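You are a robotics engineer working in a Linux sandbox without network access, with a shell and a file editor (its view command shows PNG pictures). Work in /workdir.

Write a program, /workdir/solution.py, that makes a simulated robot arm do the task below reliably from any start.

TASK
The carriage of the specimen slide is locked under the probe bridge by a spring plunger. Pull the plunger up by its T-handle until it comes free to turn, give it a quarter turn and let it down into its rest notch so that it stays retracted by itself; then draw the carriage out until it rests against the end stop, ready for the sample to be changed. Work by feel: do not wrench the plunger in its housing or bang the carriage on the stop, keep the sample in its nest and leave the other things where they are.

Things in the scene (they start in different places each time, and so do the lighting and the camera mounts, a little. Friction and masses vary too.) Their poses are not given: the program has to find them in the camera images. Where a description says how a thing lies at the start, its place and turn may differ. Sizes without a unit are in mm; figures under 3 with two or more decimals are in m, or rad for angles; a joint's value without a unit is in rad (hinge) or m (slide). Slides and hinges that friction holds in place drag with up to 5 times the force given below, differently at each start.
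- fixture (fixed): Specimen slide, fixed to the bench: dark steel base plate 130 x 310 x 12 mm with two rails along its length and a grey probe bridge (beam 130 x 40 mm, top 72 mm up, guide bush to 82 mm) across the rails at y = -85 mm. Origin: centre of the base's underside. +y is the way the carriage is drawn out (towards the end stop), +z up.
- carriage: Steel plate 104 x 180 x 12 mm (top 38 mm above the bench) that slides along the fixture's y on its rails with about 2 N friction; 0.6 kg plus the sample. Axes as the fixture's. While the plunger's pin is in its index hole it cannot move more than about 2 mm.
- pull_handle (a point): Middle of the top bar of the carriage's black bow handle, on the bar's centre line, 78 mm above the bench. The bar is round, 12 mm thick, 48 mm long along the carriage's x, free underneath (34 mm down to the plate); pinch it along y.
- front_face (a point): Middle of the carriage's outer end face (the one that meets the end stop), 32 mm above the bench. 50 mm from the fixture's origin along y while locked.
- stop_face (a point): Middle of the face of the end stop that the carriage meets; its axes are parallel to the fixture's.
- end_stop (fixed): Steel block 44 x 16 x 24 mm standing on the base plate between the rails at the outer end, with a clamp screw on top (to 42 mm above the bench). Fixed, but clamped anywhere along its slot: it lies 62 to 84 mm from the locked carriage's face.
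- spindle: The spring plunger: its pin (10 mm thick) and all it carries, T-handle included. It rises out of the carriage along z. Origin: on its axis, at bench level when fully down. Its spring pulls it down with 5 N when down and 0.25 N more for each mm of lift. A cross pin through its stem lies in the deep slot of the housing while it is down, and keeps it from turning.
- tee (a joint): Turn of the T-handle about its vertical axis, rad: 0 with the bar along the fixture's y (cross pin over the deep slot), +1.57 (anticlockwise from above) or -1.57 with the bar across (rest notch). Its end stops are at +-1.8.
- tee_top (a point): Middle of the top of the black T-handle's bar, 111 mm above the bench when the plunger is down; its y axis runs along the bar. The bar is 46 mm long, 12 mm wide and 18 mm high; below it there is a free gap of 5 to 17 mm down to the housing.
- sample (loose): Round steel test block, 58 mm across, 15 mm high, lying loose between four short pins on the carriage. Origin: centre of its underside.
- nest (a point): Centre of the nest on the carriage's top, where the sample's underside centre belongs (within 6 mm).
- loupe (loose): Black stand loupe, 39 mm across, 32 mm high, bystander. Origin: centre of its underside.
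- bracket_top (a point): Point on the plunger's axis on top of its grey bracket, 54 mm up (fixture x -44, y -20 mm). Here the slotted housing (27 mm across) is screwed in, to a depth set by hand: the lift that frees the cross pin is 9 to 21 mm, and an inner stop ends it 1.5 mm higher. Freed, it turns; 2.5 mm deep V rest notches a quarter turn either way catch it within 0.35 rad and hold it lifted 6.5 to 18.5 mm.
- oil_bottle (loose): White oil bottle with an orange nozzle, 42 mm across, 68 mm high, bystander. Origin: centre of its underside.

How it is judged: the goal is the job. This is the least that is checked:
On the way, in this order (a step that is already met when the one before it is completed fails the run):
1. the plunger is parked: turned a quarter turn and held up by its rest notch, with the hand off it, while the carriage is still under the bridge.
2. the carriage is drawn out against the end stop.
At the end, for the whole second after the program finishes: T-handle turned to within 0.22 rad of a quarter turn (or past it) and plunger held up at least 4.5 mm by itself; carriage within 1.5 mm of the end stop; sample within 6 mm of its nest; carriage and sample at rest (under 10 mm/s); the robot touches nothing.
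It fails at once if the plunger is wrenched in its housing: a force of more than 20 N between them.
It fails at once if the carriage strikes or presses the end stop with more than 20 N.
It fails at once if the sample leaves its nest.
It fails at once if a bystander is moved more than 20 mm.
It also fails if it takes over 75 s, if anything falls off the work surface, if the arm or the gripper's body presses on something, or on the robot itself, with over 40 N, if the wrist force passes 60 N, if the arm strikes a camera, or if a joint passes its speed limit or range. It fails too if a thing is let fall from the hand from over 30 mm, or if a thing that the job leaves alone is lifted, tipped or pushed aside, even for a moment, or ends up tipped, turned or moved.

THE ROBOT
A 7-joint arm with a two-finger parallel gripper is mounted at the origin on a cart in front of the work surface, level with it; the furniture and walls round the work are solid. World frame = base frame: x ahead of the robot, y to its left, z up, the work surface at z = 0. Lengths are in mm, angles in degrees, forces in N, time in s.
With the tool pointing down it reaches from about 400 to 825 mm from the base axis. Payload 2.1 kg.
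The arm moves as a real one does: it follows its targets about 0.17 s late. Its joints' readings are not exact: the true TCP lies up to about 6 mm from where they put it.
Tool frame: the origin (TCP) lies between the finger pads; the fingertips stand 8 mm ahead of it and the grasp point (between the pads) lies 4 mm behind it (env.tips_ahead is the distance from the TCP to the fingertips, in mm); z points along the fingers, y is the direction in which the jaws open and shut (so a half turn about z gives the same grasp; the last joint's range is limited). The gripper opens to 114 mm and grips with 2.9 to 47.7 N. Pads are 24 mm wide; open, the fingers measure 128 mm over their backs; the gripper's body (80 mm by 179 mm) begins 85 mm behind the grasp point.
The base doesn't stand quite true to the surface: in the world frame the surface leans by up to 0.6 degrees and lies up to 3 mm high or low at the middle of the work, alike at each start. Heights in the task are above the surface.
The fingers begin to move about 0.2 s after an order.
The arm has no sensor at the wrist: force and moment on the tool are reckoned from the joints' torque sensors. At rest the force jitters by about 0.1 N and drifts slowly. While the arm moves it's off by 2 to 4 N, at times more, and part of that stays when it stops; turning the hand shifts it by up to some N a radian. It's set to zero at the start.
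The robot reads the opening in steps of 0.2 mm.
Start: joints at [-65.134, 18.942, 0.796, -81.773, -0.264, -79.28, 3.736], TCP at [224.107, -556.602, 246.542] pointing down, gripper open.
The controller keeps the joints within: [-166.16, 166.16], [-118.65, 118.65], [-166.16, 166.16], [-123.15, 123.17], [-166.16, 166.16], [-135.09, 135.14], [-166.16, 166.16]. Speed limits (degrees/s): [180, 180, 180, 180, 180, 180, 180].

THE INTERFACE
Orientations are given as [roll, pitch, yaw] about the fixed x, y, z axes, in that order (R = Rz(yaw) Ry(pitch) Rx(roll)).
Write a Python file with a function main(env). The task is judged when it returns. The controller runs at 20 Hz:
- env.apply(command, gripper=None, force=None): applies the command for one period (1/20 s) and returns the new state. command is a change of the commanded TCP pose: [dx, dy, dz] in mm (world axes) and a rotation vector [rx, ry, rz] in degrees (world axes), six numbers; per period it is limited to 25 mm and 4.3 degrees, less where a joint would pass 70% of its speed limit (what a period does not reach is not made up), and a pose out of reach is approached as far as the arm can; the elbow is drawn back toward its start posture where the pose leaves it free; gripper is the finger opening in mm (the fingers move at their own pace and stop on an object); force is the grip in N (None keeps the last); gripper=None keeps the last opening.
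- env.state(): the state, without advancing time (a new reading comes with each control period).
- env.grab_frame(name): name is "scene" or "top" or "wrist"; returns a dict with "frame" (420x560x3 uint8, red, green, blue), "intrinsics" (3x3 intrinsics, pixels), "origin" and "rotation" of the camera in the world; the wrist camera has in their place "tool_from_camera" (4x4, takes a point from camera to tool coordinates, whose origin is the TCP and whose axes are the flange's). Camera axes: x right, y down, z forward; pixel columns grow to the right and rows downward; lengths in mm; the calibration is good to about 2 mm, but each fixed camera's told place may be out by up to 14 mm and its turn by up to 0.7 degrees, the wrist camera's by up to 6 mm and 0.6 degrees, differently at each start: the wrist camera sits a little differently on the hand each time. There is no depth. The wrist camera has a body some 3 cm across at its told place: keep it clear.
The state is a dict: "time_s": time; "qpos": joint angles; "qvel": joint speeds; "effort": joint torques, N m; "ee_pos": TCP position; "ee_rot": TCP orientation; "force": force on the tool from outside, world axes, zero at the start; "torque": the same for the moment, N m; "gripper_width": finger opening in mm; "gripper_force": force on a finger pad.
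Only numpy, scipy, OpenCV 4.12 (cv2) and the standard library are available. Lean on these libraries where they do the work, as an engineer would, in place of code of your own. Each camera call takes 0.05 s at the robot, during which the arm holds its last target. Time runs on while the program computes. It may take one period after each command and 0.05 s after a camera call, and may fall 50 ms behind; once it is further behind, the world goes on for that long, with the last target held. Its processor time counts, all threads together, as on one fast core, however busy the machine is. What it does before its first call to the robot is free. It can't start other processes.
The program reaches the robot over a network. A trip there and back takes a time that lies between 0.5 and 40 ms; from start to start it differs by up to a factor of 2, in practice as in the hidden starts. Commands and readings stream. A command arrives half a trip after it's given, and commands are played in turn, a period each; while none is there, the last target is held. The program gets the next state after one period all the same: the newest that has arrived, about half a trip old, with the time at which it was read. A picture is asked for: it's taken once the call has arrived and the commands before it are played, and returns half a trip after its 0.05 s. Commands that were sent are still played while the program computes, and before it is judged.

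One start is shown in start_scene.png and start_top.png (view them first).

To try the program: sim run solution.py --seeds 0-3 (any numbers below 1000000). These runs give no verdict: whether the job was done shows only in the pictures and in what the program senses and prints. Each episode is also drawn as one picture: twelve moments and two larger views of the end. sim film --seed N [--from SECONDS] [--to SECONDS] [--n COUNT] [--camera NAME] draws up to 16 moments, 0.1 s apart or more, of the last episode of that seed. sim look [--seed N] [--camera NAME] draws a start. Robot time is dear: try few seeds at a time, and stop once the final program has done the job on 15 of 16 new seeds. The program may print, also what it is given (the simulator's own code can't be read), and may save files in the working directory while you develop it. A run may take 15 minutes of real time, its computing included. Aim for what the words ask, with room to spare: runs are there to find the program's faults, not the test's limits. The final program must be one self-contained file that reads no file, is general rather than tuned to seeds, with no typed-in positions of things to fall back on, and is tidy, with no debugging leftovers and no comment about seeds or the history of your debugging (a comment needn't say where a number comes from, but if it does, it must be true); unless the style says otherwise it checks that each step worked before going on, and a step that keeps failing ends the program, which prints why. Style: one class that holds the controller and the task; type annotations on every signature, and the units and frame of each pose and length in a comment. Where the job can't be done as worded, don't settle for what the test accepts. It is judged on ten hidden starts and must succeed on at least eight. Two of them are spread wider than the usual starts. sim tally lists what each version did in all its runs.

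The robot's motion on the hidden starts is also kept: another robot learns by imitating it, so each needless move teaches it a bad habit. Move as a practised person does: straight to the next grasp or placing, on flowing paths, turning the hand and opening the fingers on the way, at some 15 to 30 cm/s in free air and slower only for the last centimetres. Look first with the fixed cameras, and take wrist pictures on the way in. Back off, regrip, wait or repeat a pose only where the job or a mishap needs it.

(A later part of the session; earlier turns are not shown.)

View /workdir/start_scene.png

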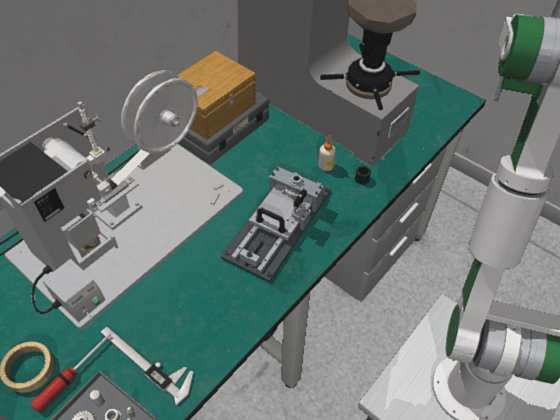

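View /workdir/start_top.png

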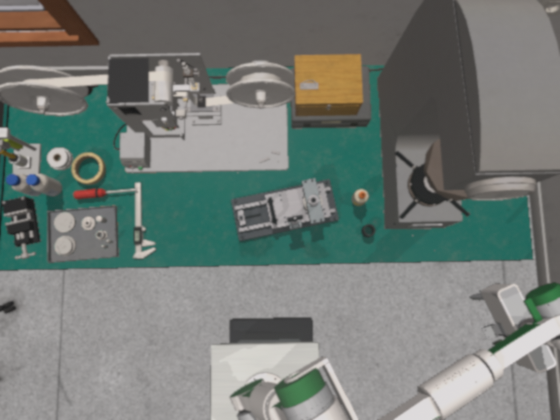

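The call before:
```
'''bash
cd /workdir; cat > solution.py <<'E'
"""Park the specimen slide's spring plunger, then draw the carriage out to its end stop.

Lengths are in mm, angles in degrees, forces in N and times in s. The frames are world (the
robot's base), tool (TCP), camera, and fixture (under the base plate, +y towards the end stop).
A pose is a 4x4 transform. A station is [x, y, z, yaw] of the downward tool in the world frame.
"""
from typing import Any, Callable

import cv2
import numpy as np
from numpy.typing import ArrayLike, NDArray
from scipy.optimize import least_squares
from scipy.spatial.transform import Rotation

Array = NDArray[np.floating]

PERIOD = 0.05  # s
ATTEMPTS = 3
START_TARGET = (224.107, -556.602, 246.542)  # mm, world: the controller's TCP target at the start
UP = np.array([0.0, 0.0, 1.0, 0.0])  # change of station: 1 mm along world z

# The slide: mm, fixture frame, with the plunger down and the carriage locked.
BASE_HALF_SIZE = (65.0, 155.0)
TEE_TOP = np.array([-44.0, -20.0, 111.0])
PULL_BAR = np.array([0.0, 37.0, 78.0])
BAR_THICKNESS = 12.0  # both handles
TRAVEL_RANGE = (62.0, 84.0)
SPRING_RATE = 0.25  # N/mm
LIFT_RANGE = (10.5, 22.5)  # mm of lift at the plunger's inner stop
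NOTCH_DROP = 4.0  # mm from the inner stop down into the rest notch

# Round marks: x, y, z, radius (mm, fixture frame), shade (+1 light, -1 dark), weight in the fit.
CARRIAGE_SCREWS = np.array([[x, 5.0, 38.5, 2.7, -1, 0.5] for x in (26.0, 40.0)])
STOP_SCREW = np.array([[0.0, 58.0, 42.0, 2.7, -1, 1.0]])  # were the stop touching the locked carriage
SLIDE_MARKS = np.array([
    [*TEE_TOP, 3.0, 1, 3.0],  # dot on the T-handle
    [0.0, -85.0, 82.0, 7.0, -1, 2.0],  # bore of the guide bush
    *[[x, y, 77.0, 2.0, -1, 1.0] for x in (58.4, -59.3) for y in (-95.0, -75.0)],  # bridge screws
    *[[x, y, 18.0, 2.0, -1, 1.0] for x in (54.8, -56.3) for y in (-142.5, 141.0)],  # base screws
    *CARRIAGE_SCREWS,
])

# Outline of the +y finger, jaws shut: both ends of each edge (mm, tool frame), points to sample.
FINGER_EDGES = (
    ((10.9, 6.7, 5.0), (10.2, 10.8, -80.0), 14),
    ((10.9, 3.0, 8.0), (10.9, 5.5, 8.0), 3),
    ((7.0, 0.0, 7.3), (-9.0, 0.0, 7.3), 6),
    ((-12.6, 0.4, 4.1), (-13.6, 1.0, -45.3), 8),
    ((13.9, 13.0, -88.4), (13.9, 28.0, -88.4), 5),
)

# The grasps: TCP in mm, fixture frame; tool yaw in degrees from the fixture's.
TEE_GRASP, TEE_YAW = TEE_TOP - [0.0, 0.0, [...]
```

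```text
seed 0: ran (15.02 s)
  peaks (forces smoothed over 0.04 s; joint_speed as a share of its limit): {'wrist_N': 21.15, 'joint_speed': 0.42}
  printed:
    plunger parked: lifted 10.9 mm, turned 90 degrees, rests 6.7 mm up
    carriage at the stop: drawn 82.0 mm; gap seen before 81.0 mm, after 0.01048579990722942 mm
    /workdir/dev/log_3565_13955.pkl
seed 0 drawn, picture: /workdir/pics/film_16_0.png
1 run
 2.33 |  430.5 -100.2  227.2  -98.2 |   24.5   49.0   -5.2   -2.3 |    3.8   -2.1   -1.5 |  -0.05 |   40.0    0.0
 2.38 |  435.3  -87.0  226.5  -99.1 |   25.7   48.9   -5.0   -2.3 |    3.1   -1.9   -1.2 |  -0.02 |   40.0    0.0
 2.43 |  440.5  -74.0  225.9  -99.9 |   26.4   48.9   -5.0   -2.3 |    3.1   -2.3    0.0 |  -0.03 |   40.0    0.0
 2.48 |  446.7  -61.1  225.3 -100.8 |   25.8   48.5   -5.0   -2.3 |    3.9   -3.4   -1.8 |  -0.05 |   40.0    0.0
 2.53 |  452.7  -48.2  224.8 -101.6 |   25.0   46.9   -5.0   -2.2 |    2.6   -2.7    0.2 |  -0.05 |   40.0    0.0
 2.58 |  458.6  -35.4  224.3 -102.4 |   23.6   44.1   -5.1   -2.0 |    4.9   -2.2   -0.5 |   0.00 |   40.0    0.0
 2.63 |  464.3  -22.8  223.7 -103.1 |   21.6   39.7   -5.5   -1.8 |    4.8   -3.3   -0.7 |  -0.03 |   40.0    0.0
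 2.68 |  469.9  -10.4  223.1 -103.7 |   19.0   33.7   -6.3   -1.7 |    3.8   -3.6   -1.1 |  -0.07 |   40.0    0.0
 2.73 |  475.4    1.8  222.4 -104.1 |   15.6   26.1   -7.5   -1.6 |    4.4   -3.2   -1.0 |  -0.06 |   40.0    0.0
 2.78 |  480.6   11.4  221.5 -104.4 |   11.7   19.3   -9.2   -1.4 |    5.1   -2.0   -1.0 |  -0.02 |   40.0    0.0
 2.83 |  483.4   18.0  220.1 -105.0 |    9.6   14.3  -11.2   -1.0 |    4.5   -3.2   -0.1 |  -0.04 |   40.0    0.0
 2.88 |  485.9   24.1  218.2 -105.3 |    7.4    8.8  -13.5   -0.7 |    5.1   -2.8   -0.1 |  -0.01 |   40.0    0.0
 2.93 |  487.7   28.9  215.7 -105.5 |    5.6    4.1  -15.9   -0.5 |    5.5   -1.8    0.0 |   0.03 |   40.0    0.0
 2.98 |  489.3   31.4  212.9 -105.6 |    4.0    1.6  -18.7   -0.4 |    4.4   -2.0   -0.1 |   0.00 |   40.0    0.0
grab 3.05  491.8   32.8  209.0
 3.10 |  493.1   33.3  205.3 -105.9 |    0.2   -0.4  -17.3   -0.1 |    5.7   -2.3   -0.2 |   0.01 |   40.0    0.0
 3.15 |  492.8   33.2  201.9 -106.0 |    0.2   -0.4  -20.6   -0.1 |    4.8   -3.4   -0.3 |  -0.03 |   40.0    0.0
 3.20 |  492.4   32.8  197.8 -106.1 |    0.1   -0.4  -23.5   -0.1 |    4.4   -2.9    0.6 |  -0.00 |   40.0    0.0
 3.25 |  491.9   32.3  192.5 -106.2 |   -0.3   -0.4  -25.4   -0.2 |    5.0   -2.8    1.3 |   0.01 |   40.0    0.0
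 3.30 |  491.5   31.6  186.5 -106.3 |   -1.0   -0.5  -26.4   -0.3 |    4.2   -2.3   -0.4 |   0.01 |   40.0    0.0
 3.35 |  491.0   30.7  179.9 -106.5 |   -1.8   -0.4  -26.6   -0.4 |    4.5   -3.1    0.7 |  -0.02 |   40.0    0.0
 3.40 |  490.2   29.6  173.0 -106.7 |   -2.2   -0.1  -26.1   -0.4 |    3.9   -2.2    0.6 |   0.01 |   40.0    0.0
 3.45 |  489.1   28.4  166.2 -106.9 |   -1.9    0.6  -25.0   -0.3 |    4.1   -2.4    1.1 |   0.01 |   40.0    0.0
 3.50 |  487.8   27.2  159.5 -107.2 |   -1.2    1.4  -23.3   -0.2 |    4.5   -1.6    0.3 |   0.04 |   40.0    0.0
 3.55 |  486.6   26.1  153.2 -107.4 |   -0.2    2.3  -21.4    0.0 |    4.0   -2.2   -0.4 |   0.03 |   40.0    0.0
 3.60 |  486.0   25.7  147.4 -107.6 |    0.4    2.8  -19.5    0.2 |    4.4   -3.4   -0.9 |  -0.02 |   40.0    0.0
 3.65 |  485.6   26.2  142.2 -107.6 |    0.8    2.2  -17.7    0.2 |    4.7   -2.6   -0.6 |   0.01 |   40.0    0.0
 3.70 |  485.4   26.6  137.5 -107.6 |    1.0    1.9  -16.3    0.2 |    4.7   -2.5   -0.2 |   0.02 |   40.0    0.0
 3.75 |  485.3   26.9  133.3 -107.6 |    1.1    1.5  -15.2    0.2 |    4.5   -2.2   -1.2 |   0.02 |   40.0    0.0
grab 3.817  485.2   27.4  128.3
 3.87 |  485.1   27.7  125.3 -107.5 |    1.3    0.7  -10.0    0.1 |    4.2   -3.2   -0.1 |  -0.03 |   40.0    0.0
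 3.92 |  485.2   27.9  123.2 -107.5 |    1.2    0.6  -10.6    0.1 |    4.5   -2.5    0.1 |   0.02 |   40.0    0.0
 3.97 |  485.4   28.1  121.1 -107.5 |    1.0    0.5  -11.1    0.1 |    4.1   -2.6    0.2 |   0.00 |   40.0    0.0
 4.02 |  485.4   28.3  118.8 -107.5 |    1.0    0.4  -11.2    0.0 |    4.0   -1.5    0.6 |   0.04 |   40.0    0.0
 4.07 |  485.4   28.4  116.4 -107.5 |    1.0    0.4  -10.7    0.0 |    4.3   -1.7    0.7 |   0.04 |   40.0    0.0
 4.12 |  485.3   28.5  114.0 -107.5 |    1.0    0.4   -9.9    0.0 |    5.3   -2.9    0.3 |   0.02 |   40.0    0.0
 4.17 |  485.3   28.6  111.8 -107.5 |    1.0    0.4   -8.6    0.0 |    4.7   -2.0    0.1 |   0.05 |   40.0    0.0
 4.22 |  485.3   28.6  109.8 -107.5 |    1.1    0.3   -7.2    0.0 |    5.7   -2.1    0.3 |   0.06 |   40.0    0.0
 4.27 |  485.2   28.7  108.2 -107.5 |    1.1    0.2   -5.8   -0.0 |    5.7   -3.1   -0.1 |   0.03 |   40.0    0.0
 4.32 |  485.2   29.0  107.0 -107.5 |    1.1   -0.0   -4.6    0.0 |    5.2   -2.6   -0.8 |   0.03 |   40.0    0.0
 4.37 |  485.3   29.3  106.2 -107.5 |    1.0   -0.3   -3.8   -0.0 |    4.4   -3.2   -1.2 |  -0.02 |   40.0    0.0
 4.42 |  485.3   29.8  105.6 -107.4 |    1.1   -0.8   -3.3   -0.1 |    4.5   -2.8   -1.1 |  -0.00 |   40.0    0.0
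 4.47 |  485.1   30.3  105.2 -107.4 |    1.2   -1.4   -2.8   -0.1 |    5.0   -3.3   -0.5 |  -0.00 |   38.6    0.0
 4.52 |  484.9   31.1  104.8 -107.3 |    1.5   -2.1   -2.5   -0.2 |    4.7   -3.5    0.0 |  -0.02 |   33.7    0.0
 4.57 |  484.5   31.5  104.5 -107.2 |    1.8   -2.6   -2.2   -0.3 |    5.1   -3.4    0.0 |  -0.01 |   27.5    0.0
 4.62 |  484.0   31.8  104.2 -107.2 |    2.3   -2.8   -1.9   -0.3 |    4.2   -3.4   -0.0 |  -0.02 |   21.0    0.0
 4.67 |  484.3   31.5  104.0 -107.2 |    2.0   -2.5   -1.7   -0.3 |    3.7   -3.1   -0.1 |  -0.01 |   14.3    0.7
 4.72 |  485.6   31.1  104.0 -107.2 |    0.7   -2.1   -1.6   -0.3 |    3.8   -1.8    3.0 |   0.00 |   11.8   25.0
 4.77 |  485.9   31.0  104.0 -107.3 |    0.5   -2.0   -0.9   -0.2 |    6.1   -2.5   -2.3 |  -0.01 |   11.8   25.0
 4.82 |  485.6   31.1  104.0 -107.3 |    0.7   -2.1   -0.0   -0.2 |    5.1   -2.0   -1.4 |  -0.00 |   11.8   25.0
 4.87 |  485.6   31.0  104.1 -107.3 |    0.7   -2.0    0.7   -0.2 |    6.1   -1.9   -5.0 |  -0.01 |   11.8   25.0
 4.92 |  485.5   30.9  104.1 -107.3 |    0.9   -1.9    1.4   -0.2 |    7.1   -1.3   -7.2 |  -0.00 |   11.8   25.0
 4.97 |  485.5   30.9  104.7 -107.3 |    1.0   -1.8    1.6   -0.2 |    6.9   -1.1   -7.6 |  -0.01 |   11.8   25.0
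 5.02 |  485.5   30.9  105.5 -107.3 |    1.0   -1.7    1.7   -0.2 |    6.7   -0.9   -8.1 |  -0.00 |   11.8   25.0
 5.07 |  485.6   30.8  106.3 -107.3 |    1.0   -1.6    1.7   -0.2 |    7.3   -0.9   -7.9 |  -0.00 |   11.8   25.0
 5.12 |  485.6   30.8  107.0 -107.3 |    1.1   -1.4    1.7   -0.2 |    6.9   -0.7   -8.1 |  -0.02 |   11.8   25.0
 5.17 |  485.6   30.8  107.7 -107.3 |    1.1   -1.3    1.8   -0.2 |    6.7   -1.2   -7.9 |  -0.04 |   11.8   25.0
 5.22 |  485.6   30.8  108.4 -107.3 |    1.2   -1.2    1.8   -0.2 |    6.8   -0.8   -7.7 |  -0.03 |   11.8   25.0
 5.27 |  485.6   30.8  109.1 -107.3 |    1.2   -1.1    1.7   -0.2 |    7.3   -0.6   -8.2 |  -0.02 |   11.8   25.0
 5.32 |  485.6   30.7  109.8 -107.4 |    1.3   -1.0    1.5   -0.1 |    7.6   -0.0   -9.4 |   0.01 |   11.8   25.0
 5.37 |  485.7   30.7  110.6 -107.4 |    1.4   -0.8    1.2   -0.1 |    7.5    0.5   -8.9 |   0.02 |   11.8   25.0
 5.42 |  485.6   30.7  111.4 -107.4 |    1.5   -0.6    0.7   -0.1 |    7.4    0.4   -9.4 |  -0.00 |   11.8   25.0
 5.47 |  485.6   30.7  112.1 -107.4 |    1.6   -0.5    0.3   -0.1 |    7.3    0.4   -9.3 |   0.01 |   11.8   25.0
 5.52 |  485.7   30.7  112.8 -107.5 |    1.7   -0.3   -0.0   -0.0 |    7.5   -0.2   -9.8 |  -0.00 |   11.8   25.0
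 5.57 |  485.7   30.7  113.4 -107.5 |    1.8   -0.2   -0.3   -0.0 |    7.4    0.0  -10.0 |   0.01 |   11.8   25.0
 5.62 |  485.7   30.7  114.0 -107.5 |    1.9   -0.0   -0.4   -0.0 |    6.9    0.4   -9.9 |   0.00 |   11.8   25.0
 5.67 |  485.7   30.7  114.4 -107.5 |    2.0    0.1   -0.6    0.0 |    7.5    0.2  -10.1 |   0.02 |   11.8   25.0
 5.72 |  485.7   30.7  114.7 -107.5 |    2.1    0.3   -0.5    0.0 |    7.7    0.0  -11.7 |  -0.00 |   11.8   25.0
 5.77 |  485.5   30.7  114.8 -107.5 |    2.3    0.4   -0.2    0.0 |    8.2   -0.0  -15.1 |   0.02 |   11.8   25.0
 5.82 |  485.4   30.7  114.8 -107.5 |    2.6    0.6    0.1    0.0 |    8.8    0.1  -18.0 |   0.02 |   11.8   25.0
 5.87 |  485.3   30.7  114.9 -107.5 |    2.7    0.6   -2.9    0.0 |    9.7   -0.0  -21.0 |   0.04 |   11.8   25.0
 5.92 |  485.2   30.7  114.9 -107.5 |    2.8    0.6   -3.1    0.1 |   10.3   -0.4  -22.1 |   0.03 |   11.8   25.0
 5.97 |  485.2   30.7  114.9 -107.5 |    2.9    0.6   -3.3    0.3 |   10.3   -0.6  -21.0 |   0.02 |   11.8   25.0
 6.02 |  485.2   30.7  114.8 -107.5 |    2.8    0.6   -3.5    0.8 |    9.7   -0.0  -19.1 |   0.03 |   11.8   25.0
 6.07 |  485.3   30.7  114.8 -107.5 |    2.7    0.6   -3.6    1.8 |    9.3   -0.0  -17.5 |   0.02 |   11.8   25.0
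 6.12 |  485.3   30.7  114.8 -107.5 |    2.7    0.6   -3.6    3.3 |    8.8    0.1  -16.9 |   0.02 |   11.8   25.0
 6.17 |  485.3   30.7  114.8 -106.9 |    2.6    0.5   -3.6    4.9 |    8.6    0.5  -15.4 |   0.03 |   11.8   25.0
 6.22 |  485.3   30.7  114.8 -105.9 |    2.5    0.5   -3.6    6.5 |    8.5   -0.6  -14.7 |  -0.00 |   11.8   25.0
 6.27 |  485.3   30.7  114.8 -104.5 |    2.5    0.4   -3.6    8.3 |    7.2    0.1  -15.2 |  -0.01 |   11.8   25.0
 6.32 |  485.2   30.7  114.8 -102.6 |    2.5    0.4   -3.6    9.9 |    6.6    1.3  -13.8 |   0.02 |   11.8   25.0
 6.37 |  485.2   30.7  114.8 -100.3 |    2.4    0.3   -3.6   11.3 |    6.7    1.1  -13.3 |   0.01 |   11.8   25.0
 6.42 |  485.2   30.8  114.8  -97.5 |    2.3    0.2   -3.6   12.3 |    4.3    0.8  -12.5 |  -0.05 |   11.8   25.0
 6.47 |  485.1   30.8  114.8  -94.3 |    2.2    0.2   -3.6   12.9 |    3.3    1.6  -11.0 |  -0.02 |   11.8   25.0
 6.52 |  485.1   30.8  114.7  -90.9 |    2.2    0.1   -3.5   13.3 |    2.7    1.6  -10.5 |  -0.03 |   11.8   25.0
 6.57 |  485.0   30.8  114.7  -87.4 |    2.1    0.1   -3.5   13.5 |    1.5    2.0  -10.2 |  -0.01 |   11.8   25.0
 6.62 |  484.9   30.8  114.8  -83.7 |    2.2    0.0   -3.5   13.7 |    1.1    3.0  -10.8 |  -0.01 |   11.8   25.0
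 6.67 |  484.8   30.7  114.8  -80.0 |    2.2    0.0   -3.5   13.8 |    1.2    3.4  -10.9 |   0.02 |   11.8   25.0
 6.72 |  484.6   30.7  114.7  -76.3 |    2.3   -0.0   -3.5   13.8 |    0.4    3.1  -11.1 |   0.01 |   11.8   25.0
 6.77 |  484.4   30.6  114.7  -72.5 |    2.4    0.0   -3.5   13.8 |   -0.8    2.4  -11.5 |  -0.04 |   11.8   25.0
 6.82 |  484.2   30.6  114.8  -68.8 |    2.5    0.0   -3.5   13.8 |   -1.1    3.1  -11.3 |   0.00 |   11.8   25.0
 6.87 |  484.1   30.5  114.7  -65.0 |    2.5    0.0   -3.5   13.8 |   -2.0    4.6  -10.7 |   0.08 |   11.8   25.0
 6.92 |  483.9   30.4  114.8  -61.2 |    2.6    0.1   -3.5   13.9 |   -2.2    3.5   -9.9 |   0.04 |   11.8   25.0
 6.97 |  483.7   30.3  114.7  -57.4 |    2.7    0.1   -3.5   13.9 |   -3.0    2.9  -10.8 |   0.04 |   11.8   25.0
 7.02 |  483.6   30.2  114.8  -53.7 |    2.7    0.2   -3.5   13.9 |   -2.9    2.8  -11.4 |   0.03 |   11.8   25.0
 7.07 |  483.4   30.1  114.8  -49.9 |    2.8    0.3   -3.5   13.9 |   -4.1    3.5  -10.7 |   0.10 |   11.8   25.0
 7.12 |  483.3   29.9  114.7  -46.1 |    2.9    0.3   -3.5   13.8 |   -4.1    3.9  -10.2 |   0.12 |   11.8   25.0
 7.17 |  483.1   29.8  114.7  -42.3 |    2.9    0.4   -3.4   13.6 |   -4.1    3.4   -9.9 |   0.10 |   11.8   25.0
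 7.22 |  483.0   29.7  114.7  -38.6 |    2.9    0.5   -3.4   13.0 |   -4.9    3.5  -11.0 |   0.14 |   11.8   25.0
 7.27 |  482.9   29.5  114.8  -35.0 |    3.0    0.6   -3.4   12.0 |   -5.4    3.1  -10.5 |   0.16 |   11.8   25.0
 7.32 |  482.8   29.4  114.7  -31.5 |    3.0    0.7   -3.4   10.7 |   -6.0    1.2  -11.0 |   0.13 |   11.8   25.0
 7.37 |  482.7   29.3  114.8  -28.4 |    3.1    0.9   -3.4    9.2 |   -6.5    2.0  -10.6 |   0.19 |   11.8   25.0
 7.42 |  482.7   29.1  114.7  -25.7 |    3.1    1.0   -3.4    7.4 |   -7.2    0.9  -11.3 |   0.19 |   11.8   25.0
 7.47 |  482.6   29.0  114.8  -23.4 |    3.2    1.1   -3.4    5.7 |   -6.0    0.8  -11.6 |   0.16 |   11.8   25.0
 7.52 |  482.6   29.0  114.7  -21.6 |    3.2    1.1   -3.4    4.1 |   -6.4    1.7  -10.8 |   0.21 |   11.8   25.0
 7.57 |  482.6   28.9  114.8  -20.3 |    3.2    1.2   -3.4    2.8 |   -6.8    1.6  -10.7 |   0.24 |   11.8   25.0
 7.62 |  482.5   28.9  114.8  -19.4 |    3.2    1.2   -3.4    1.9 |   -6.6    1.7  -11.3 |   0.22 |   11.8   25.0
 7.67 |  482.5   28.8  114.8  -18.7 |    3.3    1.3   -3.4    1.3 |   -6.7    2.0  -11.8 |   0.23 |   11.8   25.0
 7.72 |  482.5   28.8  114.8  -18.3 |    3.3    1.3   -3.9    0.8 |   -6.9    1.7  -11.6 |   0.23 |   11.8   25.0
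 7.77 |  482.5   28.8  114.8  -18.1 |    3.3    1.3   -4.4    0.6 |   -7.5    1.6  -11.2 |   0.23 |   11.8   25.0
 7.82 |  482.5   28.9  114.7  -17.9 |    3.2    1.2   -4.9    0.4 |   -8.3    1.4  -10.0 |   0.24 |   11.8   25.0
 7.87 |  482.6   28.9  114.7  -17.8 |    3.1    1.2   -5.3    0.3 |   -8.7    1.2   -9.1 |   0.23 |   11.8   25.0
 7.92 |  482.6   28.9  114.5  -17.8 |    3.1    1.2   -5.6    0.3 |   -9.1    1.5   -9.2 |   0.23 |   11.8   25.0
 7.97 |  482.6   28.9  114.2  -17.7 |    3.0    1.2   -5.8    0.2 |  -10.1    0.5   -8.8 |   0.23 |   11.8   25.0
 8.02 |  482.7   28.9  113.6  -17.7 |    2.8    1.2   -5.7    0.2 |  -10.2    0.3   -8.1 |   0.23 |   11.8   25.0
 8.07 |  482.8   28.9  112.9  -17.7 |    2.5    1.1   -5.5    0.2 |  -10.4    0.3   -7.9 |   0.24 |   11.8   25.0
 8.12 |  482.8   28.9  112.2  -17.6 |    2.3    1.1   -5.3    0.2 |  -10.8    0.3   -7.7 |   0.24 |   11.8   25.0
 8.17 |  483.0   28.9  111.5  -17.6 |    2.0    1.0   -5.1    0.1 |  -11.0   -0.1   -7.5 |   0.25 |   11.8   25.0
 8.22 |  483.0   28.9  110.8  -17.6 |    1.8    1.0   -5.0    0.1 |  -11.8   -0.4   -6.9 |   0.25 |   11.8   25.0
 8.27 |  483.0   29.0  110.7  -17.6 |    1.5    0.8   -5.3    0.1 |  -13.0   -0.5   -2.1 |   0.27 |   11.8   25.0
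 8.32 |  483.1   29.0  110.7  -17.6 |    1.1    0.7   -5.8    0.1 |  -13.7   -0.4    1.5 |   0.27 |   11.8   25.0
 8.37 |  483.1   29.0  110.6  -17.6 |    1.1    0.7   -4.8    0.1 |  -14.2   -0.8    2.9 |   0.26 |   11.8   25.0
 8.42 |  483.1   29.0  110.6  -17.6 |    1.1    0.7   -3.9    0.1 |  -14.3   -0.6    3.5 |   0.27 |   11.8   25.0
 8.47 |  483.1   29.0  110.6  -17.6 |    1.1    0.7   -3.9    0.1 |  -13.8   -0.7    2.7 |   0.26 |   11.8   25.0
 8.52 |  483.0   29.0  110.6  -17.6 |    1.2    0.7   -3.9    0.1 |  -13.1   -0.7    1.8 |   0.25 |   11.8   25.0
 8.57 |  486.6   28.7  111.0  -17.4 |   -2.4    1.1   -4.2   -0.1 |   -7.9   -2.7   -0.1 |   0.28 |   13.5    0.1
 8.62 |  489.3   28.1  111.8  -17.6 |   -5.2    1.6   -4.9    0.1 |   -8.3   -3.2   -0.1 |   0.26 |   18.4    0.0
 8.67 |  487.2   27.3  111.5  -17.7 |   -3.0    2.4   -3.5    0.2 |   -8.4   -1.6   -0.8 |   0.30 |   24.3    0.0
 8.72 |  484.8   26.7  111.2  -17.7 |   -0.7    3.0   -0.6    0.2 |   -8.2   -2.1   -0.1 |   0.24 |   30.8    0.0
 8.77 |  484.5   27.2  111.2  -17.7 |   -0.3    2.5    3.5    0.2 |   -6.8   -1.9   -1.0 |   0.24 |   36.5    0.0
 8.82 |  483.9   28.0  111.8  -17.6 |    0.4    1.8    8.0    0.2 |   -7.7   -1.2   -1.1 |   0.27 |   38.8    0.0
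 8.87 |  483.3   28.5  113.0  -17.6 |    1.6    1.7   11.8    0.1 |   -7.5   -1.4   -1.3 |   0.25 |   39.6    0.0
 8.92 |  483.0   28.8  115.7  -17.6 |    3.6    2.5   13.2    0.1 |   -8.0   -2.0   -1.1 |   0.25 |   39.8    0.0
 8.97 |  483.4   29.1  119.7  -17.6 |    6.3    4.2   11.9    0.1 |   -8.7   -2.9   -1.1 |   0.27 |   40.0    0.0
 9.02 |  484.5   29.7  124.0  -17.6 |    9.8    6.7    8.6    0.1 |   -9.5   -2.5   -1.4 |   0.32 |   40.0    0.0
 9.07 |  486.5   31.0  127.9  -17.5 |   13.7    9.3    4.9    0.1 |   -9.3   -3.3   -0.8 |   0.28 |   40.0    0.0
 9.12 |  489.4   33.0  131.5  -17.5 |   17.9   11.8    1.2    0.1 |   -9.3   -2.6   -0.5 |   0.28 |   40.0    0.0
 9.17 |  493.9   35.6  134.2  -17.6 |   20.9   14.2   -1.5    0.1 |   -8.3   -1.7   -0.3 |   0.29 |   40.0    0.0
 9.22 |  499.0   38.6  135.6  -17.7 |   23.5   16.2   -2.8    0.2 |   -9.4   -2.6   -0.4 |   0.31 |   40.0    0.0
 9.27 |  505.0   42.2  136.2  -17.7 |   24.5   17.2   -3.5    0.2 |   -8.7   -1.7    0.8 |   0.32 |   40.0    0.0
 9.32 |  511.6   46.7  136.5  -17.7 |   23.8   16.6   -4.2    0.2 |   -8.4   -1.4   -0.1 |   0.31 |   40.0    0.0
 9.37 |  518.4   51.4  136.7  -17.7 |   21.5   14.8   -5.4    0.2 |   -7.7   -1.5   -1.4 |   0.29 |   40.0    0.0
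 9.42 |  525.2   55.9  136.5  -17.6 |   17.9   12.3   -7.2    0.1 |   -8.9   -3.0   -0.9 |   0.28 |   40.0    0.0
 9.47 |  532.0   60.2  136.0  -17.6 |   12.7    9.2   -9.6    0.1 |   -7.5   -2.7   -0.8 |   0.23 |   40.0    0.0
 9.52 |  537.4   63.8  134.9  -17.5 |    8.0    6.0  -12.4    0.1 |   -7.9   -2.3   -0.5 |   0.26 |   40.0    0.0
 9.57 |  540.2   66.8  132.8  -17.5 |    5.3    3.1  -15.3   -0.0 |   -8.4   -2.1    0.2 |   0.31 |   40.0    0.0
 9.62 |  541.7   69.2  129.9  -17.4 |    3.8    0.7  -18.0   -0.1 |   -7.9   -1.9    0.2 |   0.26 |   40.0    0.0
 9.67 |  543.1   70.0  126.1  -17.4 |    2.4   -0.2  -20.5   -0.1 |   -8.9   -3.5    0.9 |   0.27 |   40.0    0.0
grab 9.742  544.9   71.2  120.4
 9.79 |  546.6   71.8  116.4  -17.4 |   -1.1   -2.0  -17.1   -0.1 |   -8.0   -1.7   -0.3 |   0.29 |   40.0    0.0
 9.84 |  546.5   71.7  113.1  -17.4 |   -1.0   -1.9  -20.0   -0.1 |   -7.4   -1.6    1.4 |   0.26 |   40.0    0.0
 9.89 |  546.3   71.3  109.0  -17.4 |   -0.8   -1.5  -21.7   -0.1 |   -8.7   -2.5    1.5 |   0.28 |   40.0    0.0
 9.94 |  546.1   70.9  104.1  -17.5 |   -0.6   -1.0  -21.7   -0.0 |   -7.7   -2.0    0.8 |   0.26 |   40.0    0.0
 9.99 |  545.7   70.5   98.7  -17.5 |   -0.2   -0.6  -20.2    0.0 |   -8.7   -2.2    0.0 |   0.29 |   40.0    0.0
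10.04 |  545.3   70.1   93.3  -17.5 |    0.1   -0.3  -17.8    0.0 |   -8.5   -0.8    0.0 |   0.31 |   40.0    0.0
10.09 |  545.1   69.8   88.5  -17.6 |    0.4    0.0  -14.9    0.1 |   -7.6   -0.5    0.9 |   0.30 |   40.0    0.0
10.14 |  544.8   69.5   84.3  -17.6 |    0.6    0.4  -11.7    0.1 |   -7.0   -0.8    0.2 |   0.26 |   40.0    0.0
10.19 |  544.7   69.2   81.1  -17.6 |    0.8    0.7   -8.9    0.1 |   -7.5   -1.6    0.2 |   0.27 |   40.0    0.0
10.24 |  544.6   68.9   78.7  -17.6 |    0.8    0.9   -6.5    0.1 |   -7.6   -1.7    0.1 |   0.25 |   40.0    0.0
10.29 |  544.6   68.6   77.1  -17.7 |    0.8    1.3   -4.9    0.2 |   -7.4   -2.2   -0.1 |   0.25 |   40.0    0.0
10.34 |  544.7   68.3   76.2  -17.7 |    0.8    1.6   -4.0    0.2 |   -7.7   -2.1    0.4 |   0.27 |   40.0    0.0
10.39 |  544.7   68.4   75.7  -17.7 |    0.8    1.5   -3.5    0.2 |   -7.9   -1.7    0.0 |   0.27 |   38.6    0.0
10.44 |  544.7   68.8   75.4  -17.7 |    0.8    1.1   -3.2    0.2 |   -7.8   -1.5    0.4 |   0.26 |   33.7    0.0
10.49 |  544.7   69.1   75.2  -17.6 |    0.8    0.8   -3.0    0.1 |   -7.8   -1.4    0.0 |   0.27 |   27.5    0.0
10.54 |  544.6   69.3   75.0  -17.6 |    0.9    0.6   -2.9    0.1 |   -7.8   -1.5    0.2 |   0.28 |   21.0    0.0
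10.59 |  544.7   70.0   74.9  -17.5 |    0.8   -0.1   -2.7    0.0 |   -7.3    1.1   -0.0 |   0.27 |   14.3    0.0
10.64 |  544.9   70.6   74.9  -17.4 |    0.6   -0.7   -2.7   -0.1 |   -6.2   -3.4   -0.8 |   0.22 |   11.4   25.0
10.69 |  544.9   70.5   74.9  -17.4 |    0.9    0.3   -2.7   -0.1 |   -5.9   -2.8    0.8 |   0.21 |   11.4   25.0
10.74 |  544.9   70.5   74.9  -17.4 |    1.5    2.2   -2.7   -0.0 |   -6.2   -0.9    2.8 |   0.26 |   11.4   25.0
10.79 |  544.8   70.4   74.8  -17.4 |    2.5    5.2   -2.7   -0.1 |   -6.6   -1.6    4.1 |   0.26 |   11.4   25.0
10.84 |  544.8   70.4   74.8  -17.4 |    3.6    9.0   -2.7   -0.0 |   -6.7   -2.4    4.6 |   0.27 |   11.4   25.0
10.89 |  544.8   70.4   74.8  -17.4 |    5.1   13.8   -2.8   -0.0 |   -7.7   -2.7    5.1 |   0.28 |   11.4   25.0
10.94 |  544.9   70.4   74.8  -17.4 |    6.6   18.6   -2.8   -0.0 |   -7.8   -2.9    3.4 |   0.27 |   11.4   25.0
10.99 |  544.9   70.6   74.9  -17.5 |    8.1   23.1   -2.9   -0.0 |   -7.9   -4.9    2.6 |   0.26 |   11.6   25.0
11.04 |  545.8   73.6   74.8  -17.6 |    8.7   24.8   -2.8    0.1 |   -9.9   -6.2    5.2 |   0.30 |   11.6   25.0
11.09 |  547.7   79.5   74.8  -17.7 |    8.3   23.7   -2.9    0.2 |  -10.4   -4.7    4.5 |   0.34 |   11.6   25.0
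11.14 |  549.6   85.7   74.8  -17.6 |    7.9   22.3   -2.9    0.1 |  -10.4   -4.0    4.7 |   0.34 |   11.4   25.0
11.19 |  551.3   91.3   74.7  -17.6 |    7.7   21.5   -2.9    0.1 |  -10.1   -3.9    3.9 |   0.33 |   11.4   25.0
11.24 |  553.0   96.8   74.7  -17.6 |    7.5   20.7   -2.9    0.1 |  -10.4   -4.7    4.1 |   0.33 |   11.4   25.0
11.29 |  554.7  102.4   74.7  -17.6 |    7.3   20.0   -2.9    0.1 |  -10.5   -4.5    4.1 |   0.34 |   11.4   25.0
11.34 |  556.3  107.5   74.7  -17.5 |    7.2   19.5   -2.9    0.1 |  -10.3   -3.2    3.9 |   0.35 |   11.4   25.0
11.39 |  557.8  112.4   74.6  -17.5 |    6.9   18.3   -2.9    0.0 |   -9.4   -3.8    4.9 |   0.32 |   11.4   25.0
11.44 |  559.3  117.3   74.6  -17.5 |    6.4   16.6   -2.9    0.0 |   -9.5   -4.2    4.2 |   0.29 |   11.4   25.0
11.49 |  560.7  121.9   74.6  -17.5 |    5.7   14.5   -2.9    0.0 |   -9.8   -3.5    4.1 |   0.31 |   11.4   25.0
11.54 |  562.0  126.0   74.6  -17.5 |    5.1   12.4   -2.9    0.0 |   -8.6   -3.3    4.9 |   0.28 |   11.4   25.0
11.59 |  563.1  129.6   74.6  -17.5 |    4.6   10.5   -2.9   -0.0 |   -8.9   -3.1    5.3 |   0.29 |   11.4   25.0
11.64 |  564.0  132.8   74.6  -17.5 |    4.0    8.8   -2.9   -0.0 |   -9.7   -3.6    5.4 |   0.31 |   11.4   25.0
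11.69 |  564.8  135.4   74.6  -17.5 |    3.6    7.3   -2.9   -0.0 |   -8.8   -4.0    4.9 |   0.24 |   11.4   25.0
11.74 |  565.5  137.5   74.5  -17.5 |    3.2    6.0   -2.9   -0.0 |   -8.3   -4.4    4.5 |   0.23 |   11.4   25.0
11.79 |  566.0  139.3   74.5  -17.4 |    2.9    4.9   -2.9   -0.0 |   -8.1   -3.7    4.1 |   0.24 |   11.4   25.0
11.84 |  566.5  140.8   74.5  -17.4 |    2.6    4.0   -2.9   -0.0 |   -8.4   -4.2    4.0 |   0.23 |   11.4   25.0
11.89 |  566.9  142.1   74.5  -17.4 |    2.4    3.3   -2.9   -0.1 |   -7.4   -4.0    4.0 |   0.22 |   11.4   25.0
11.94 |  567.2  143.1   74.5  -17.4 |    2.3    2.8   -2.9   -0.1 |   -7.6   -3.3    4.3 |   0.22 |   11.4   25.0
11.99 |  567.5  143.9   74.5  -17.4 |    2.2    2.6   -2.9   -0.1 |   -7.8   -3.7    4.1 |   0.22 |   11.4   25.0
12.04 |  567.7  144.7   74.5  -17.4 |    2.1    2.4   -2.9   -0.1 |   -8.3   -4.1    3.9 |   0.23 |   11.4   25.0
12.09 |  567.9  145.3   74.5  -17.4 |    2.1    2.3   -2.9   -0.1 |   -8.0   -3.8    4.3 |   0.23 |   11.4   25.0
12.14 |  568.1  146.0   74.5  -17.4 |    2.1    2.3   -2.9   -0.1 |   -8.1   -4.0    4.1 |   0.23 |   11.4   25.0
12.19 |  568.3  146.6   74.5  -17.4 |    2.1    2.3   -2.9   -0.1 |   -8.2   -3.8    3.7 |   0.24 |   11.4   25.0
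12.24 |  568.4  147.1   74.5  -17.4 |    2.1    2.3   -2.9   -0.1 |   -8.6   -3.6    4.3 |   0.27 |   11.4   25.0
12.29 |  568.6  147.7   74.5  -17.4 |    2.1    2.3   -2.9   -0.1 |   -9.2   -3.2    4.3 |   0.30 |   11.4   25.0
12.34 |  568.8  148.3   74.5  -17.4 |    2.1    2.3   -2.9   -0.1 |   -9.2   -3.0    4.8 |   0.31 |   11.4   25.0
12.39 |  569.0  148.8   74.5  -17.4 |    2.1    2.3   -2.9   -0.1 |   -9.5   -3.3    4.9 |   0.30 |   11.4   25.0
12.44 |  569.0  148.9   74.5  -17.4 |    2.3    2.8   -2.9   -0.0 |   -9.8   -3.7    5.0 |   0.30 |   11.4   25.0
12.49 |  569.0  148.9   74.5  -17.4 |    2.5    3.3   -2.9   -0.0 |   -9.7   -4.3    5.6 |   0.28 |   11.6   25.0
12.54 |  569.0  148.9   74.5  -17.4 |    2.6    3.9   -2.9   -0.0 |  -10.1   -4.8    5.6 |   0.28 |   11.6   25.0
12.59 |  569.0  148.9   74.5  -17.4 |    2.8    4.5   -2.9   -0.0 |  -10.4   -4.9    5.9 |   0.28 |   11.6   25.0
12.64 |  569.0  148.9   74.5  -17.5 |    3.0    5.1   -2.9   -0.0 |  -10.6   -5.4    6.5 |   0.28 |   11.6   25.0
12.69 |  569.0  148.9   74.5  -17.5 |    3.2    5.6   -2.9   -0.0 |  -11.0   -5.8    6.5 |   0.29 |   11.6   25.0
12.74 |  569.0  148.9   74.5  -17.5 |    2.9    4.9   -2.9   -0.0 |  -11.1   -6.1    7.0 |   0.30 |   11.6   25.0
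12.79 |  569.0  149.0   74.5  -17.5 |    1.7    1.8   -2.7    0.0 |  -11.1   -6.0    7.2 |   0.29 |   11.6   25.0
12.84 |  569.0  148.9   74.5  -17.5 |    1.4    1.0   -2.6    0.1 |  -11.0   -5.9    6.9 |   0.30 |   11.6   25.0
12.89 |  569.0  148.9   74.5  -17.5 |    1.4    1.0   -2.6    0.1 |  -11.0   -5.3    7.0 |   0.30 |   11.6   25.0
12.94 |  569.4  149.4   74.1  -17.6 |    1.0    0.5   -2.3    0.1 |   -9.1   -4.3    0.7 |   0.27 |   13.1    0.7
12.99 |  570.0  151.7   74.0  -17.6 |    0.4   -1.8   -2.0    0.1 |   -7.6   -3.6   -0.3 |   0.27 |   18.0    0.4
13.04 |  570.0  154.8   73.5  -17.5 |    0.4   -4.8   -0.7    0.1 |   -7.2   -2.9   -0.4 |   0.23 |   24.1    0.0
13.09 |  569.5  157.7   73.3  -17.3 |    0.8   -7.7    2.0   -0.2 |   -7.3   -2.4   -0.1 |   0.27 |   30.6    0.0
13.14 |  569.2  159.3   73.3  -17.1 |    1.2   -9.4    6.3   -0.4 |   -8.0   -1.6   -0.1 |   0.27 |   36.3    0.0
13.19 |  569.2  157.6   73.7  -17.1 |    1.2   -7.6   12.0   -0.3 |   -7.0   -1.6   -0.1 |   0.28 |   38.8    0.0
13.24 |  567.6  155.1   75.4  -17.2 |    2.8   -5.2   18.0   -0.2 |   -8.4   -2.0   -1.6 |   0.29 |   39.6    0.0
13.29 |  566.1  152.8   78.7  -17.4 |    4.2   -2.8   23.1   -0.1 |   -8.0   -2.3   -1.9 |   0.26 |   39.8    0.0
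13.34 |  565.0  150.5   84.3  -17.5 |    5.4   -0.5   26.0    0.0 |  -10.0   -1.3   -1.0 |   0.35 |   40.0    0.0
13.39 |  566.1  149.8   91.5  -17.5 |    4.3    0.1   26.4    0.1 |   -8.2   -1.7   -1.1 |   0.30 |   40.0    0.0
13.44 |  567.3  150.0   99.7  -17.5 |    3.1   -0.1   24.4    0.1 |   -9.3   -0.3   -1.5 |   0.36 |   40.0    0.0
13.49 |  568.5  150.1  107.9  -17.5 |    1.9   -0.1   20.5    0.1 |   -8.9   -1.1   -1.0 |   0.32 |   40.0    0.0
13.54 |  569.5  150.0  115.5  -17.5 |    0.8   -0.0   15.3    0.1 |   -7.5   -0.8   -1.5 |   0.29 |   40.0    0.0
13.59 |  570.3  149.9  121.9  -17.5 |    0.1    0.0    9.8    0.1 |   -7.0   -2.3   -0.7 |   0.23 |   40.0    0.0
13.64 |  570.5  149.9  126.7  -17.5 |   -0.1    0.1    5.1    0.1 |   -7.9   -3.3   -1.8 |   0.24 |   40.0    0.0
grab 13.708  570.2  149.8  130.8
```

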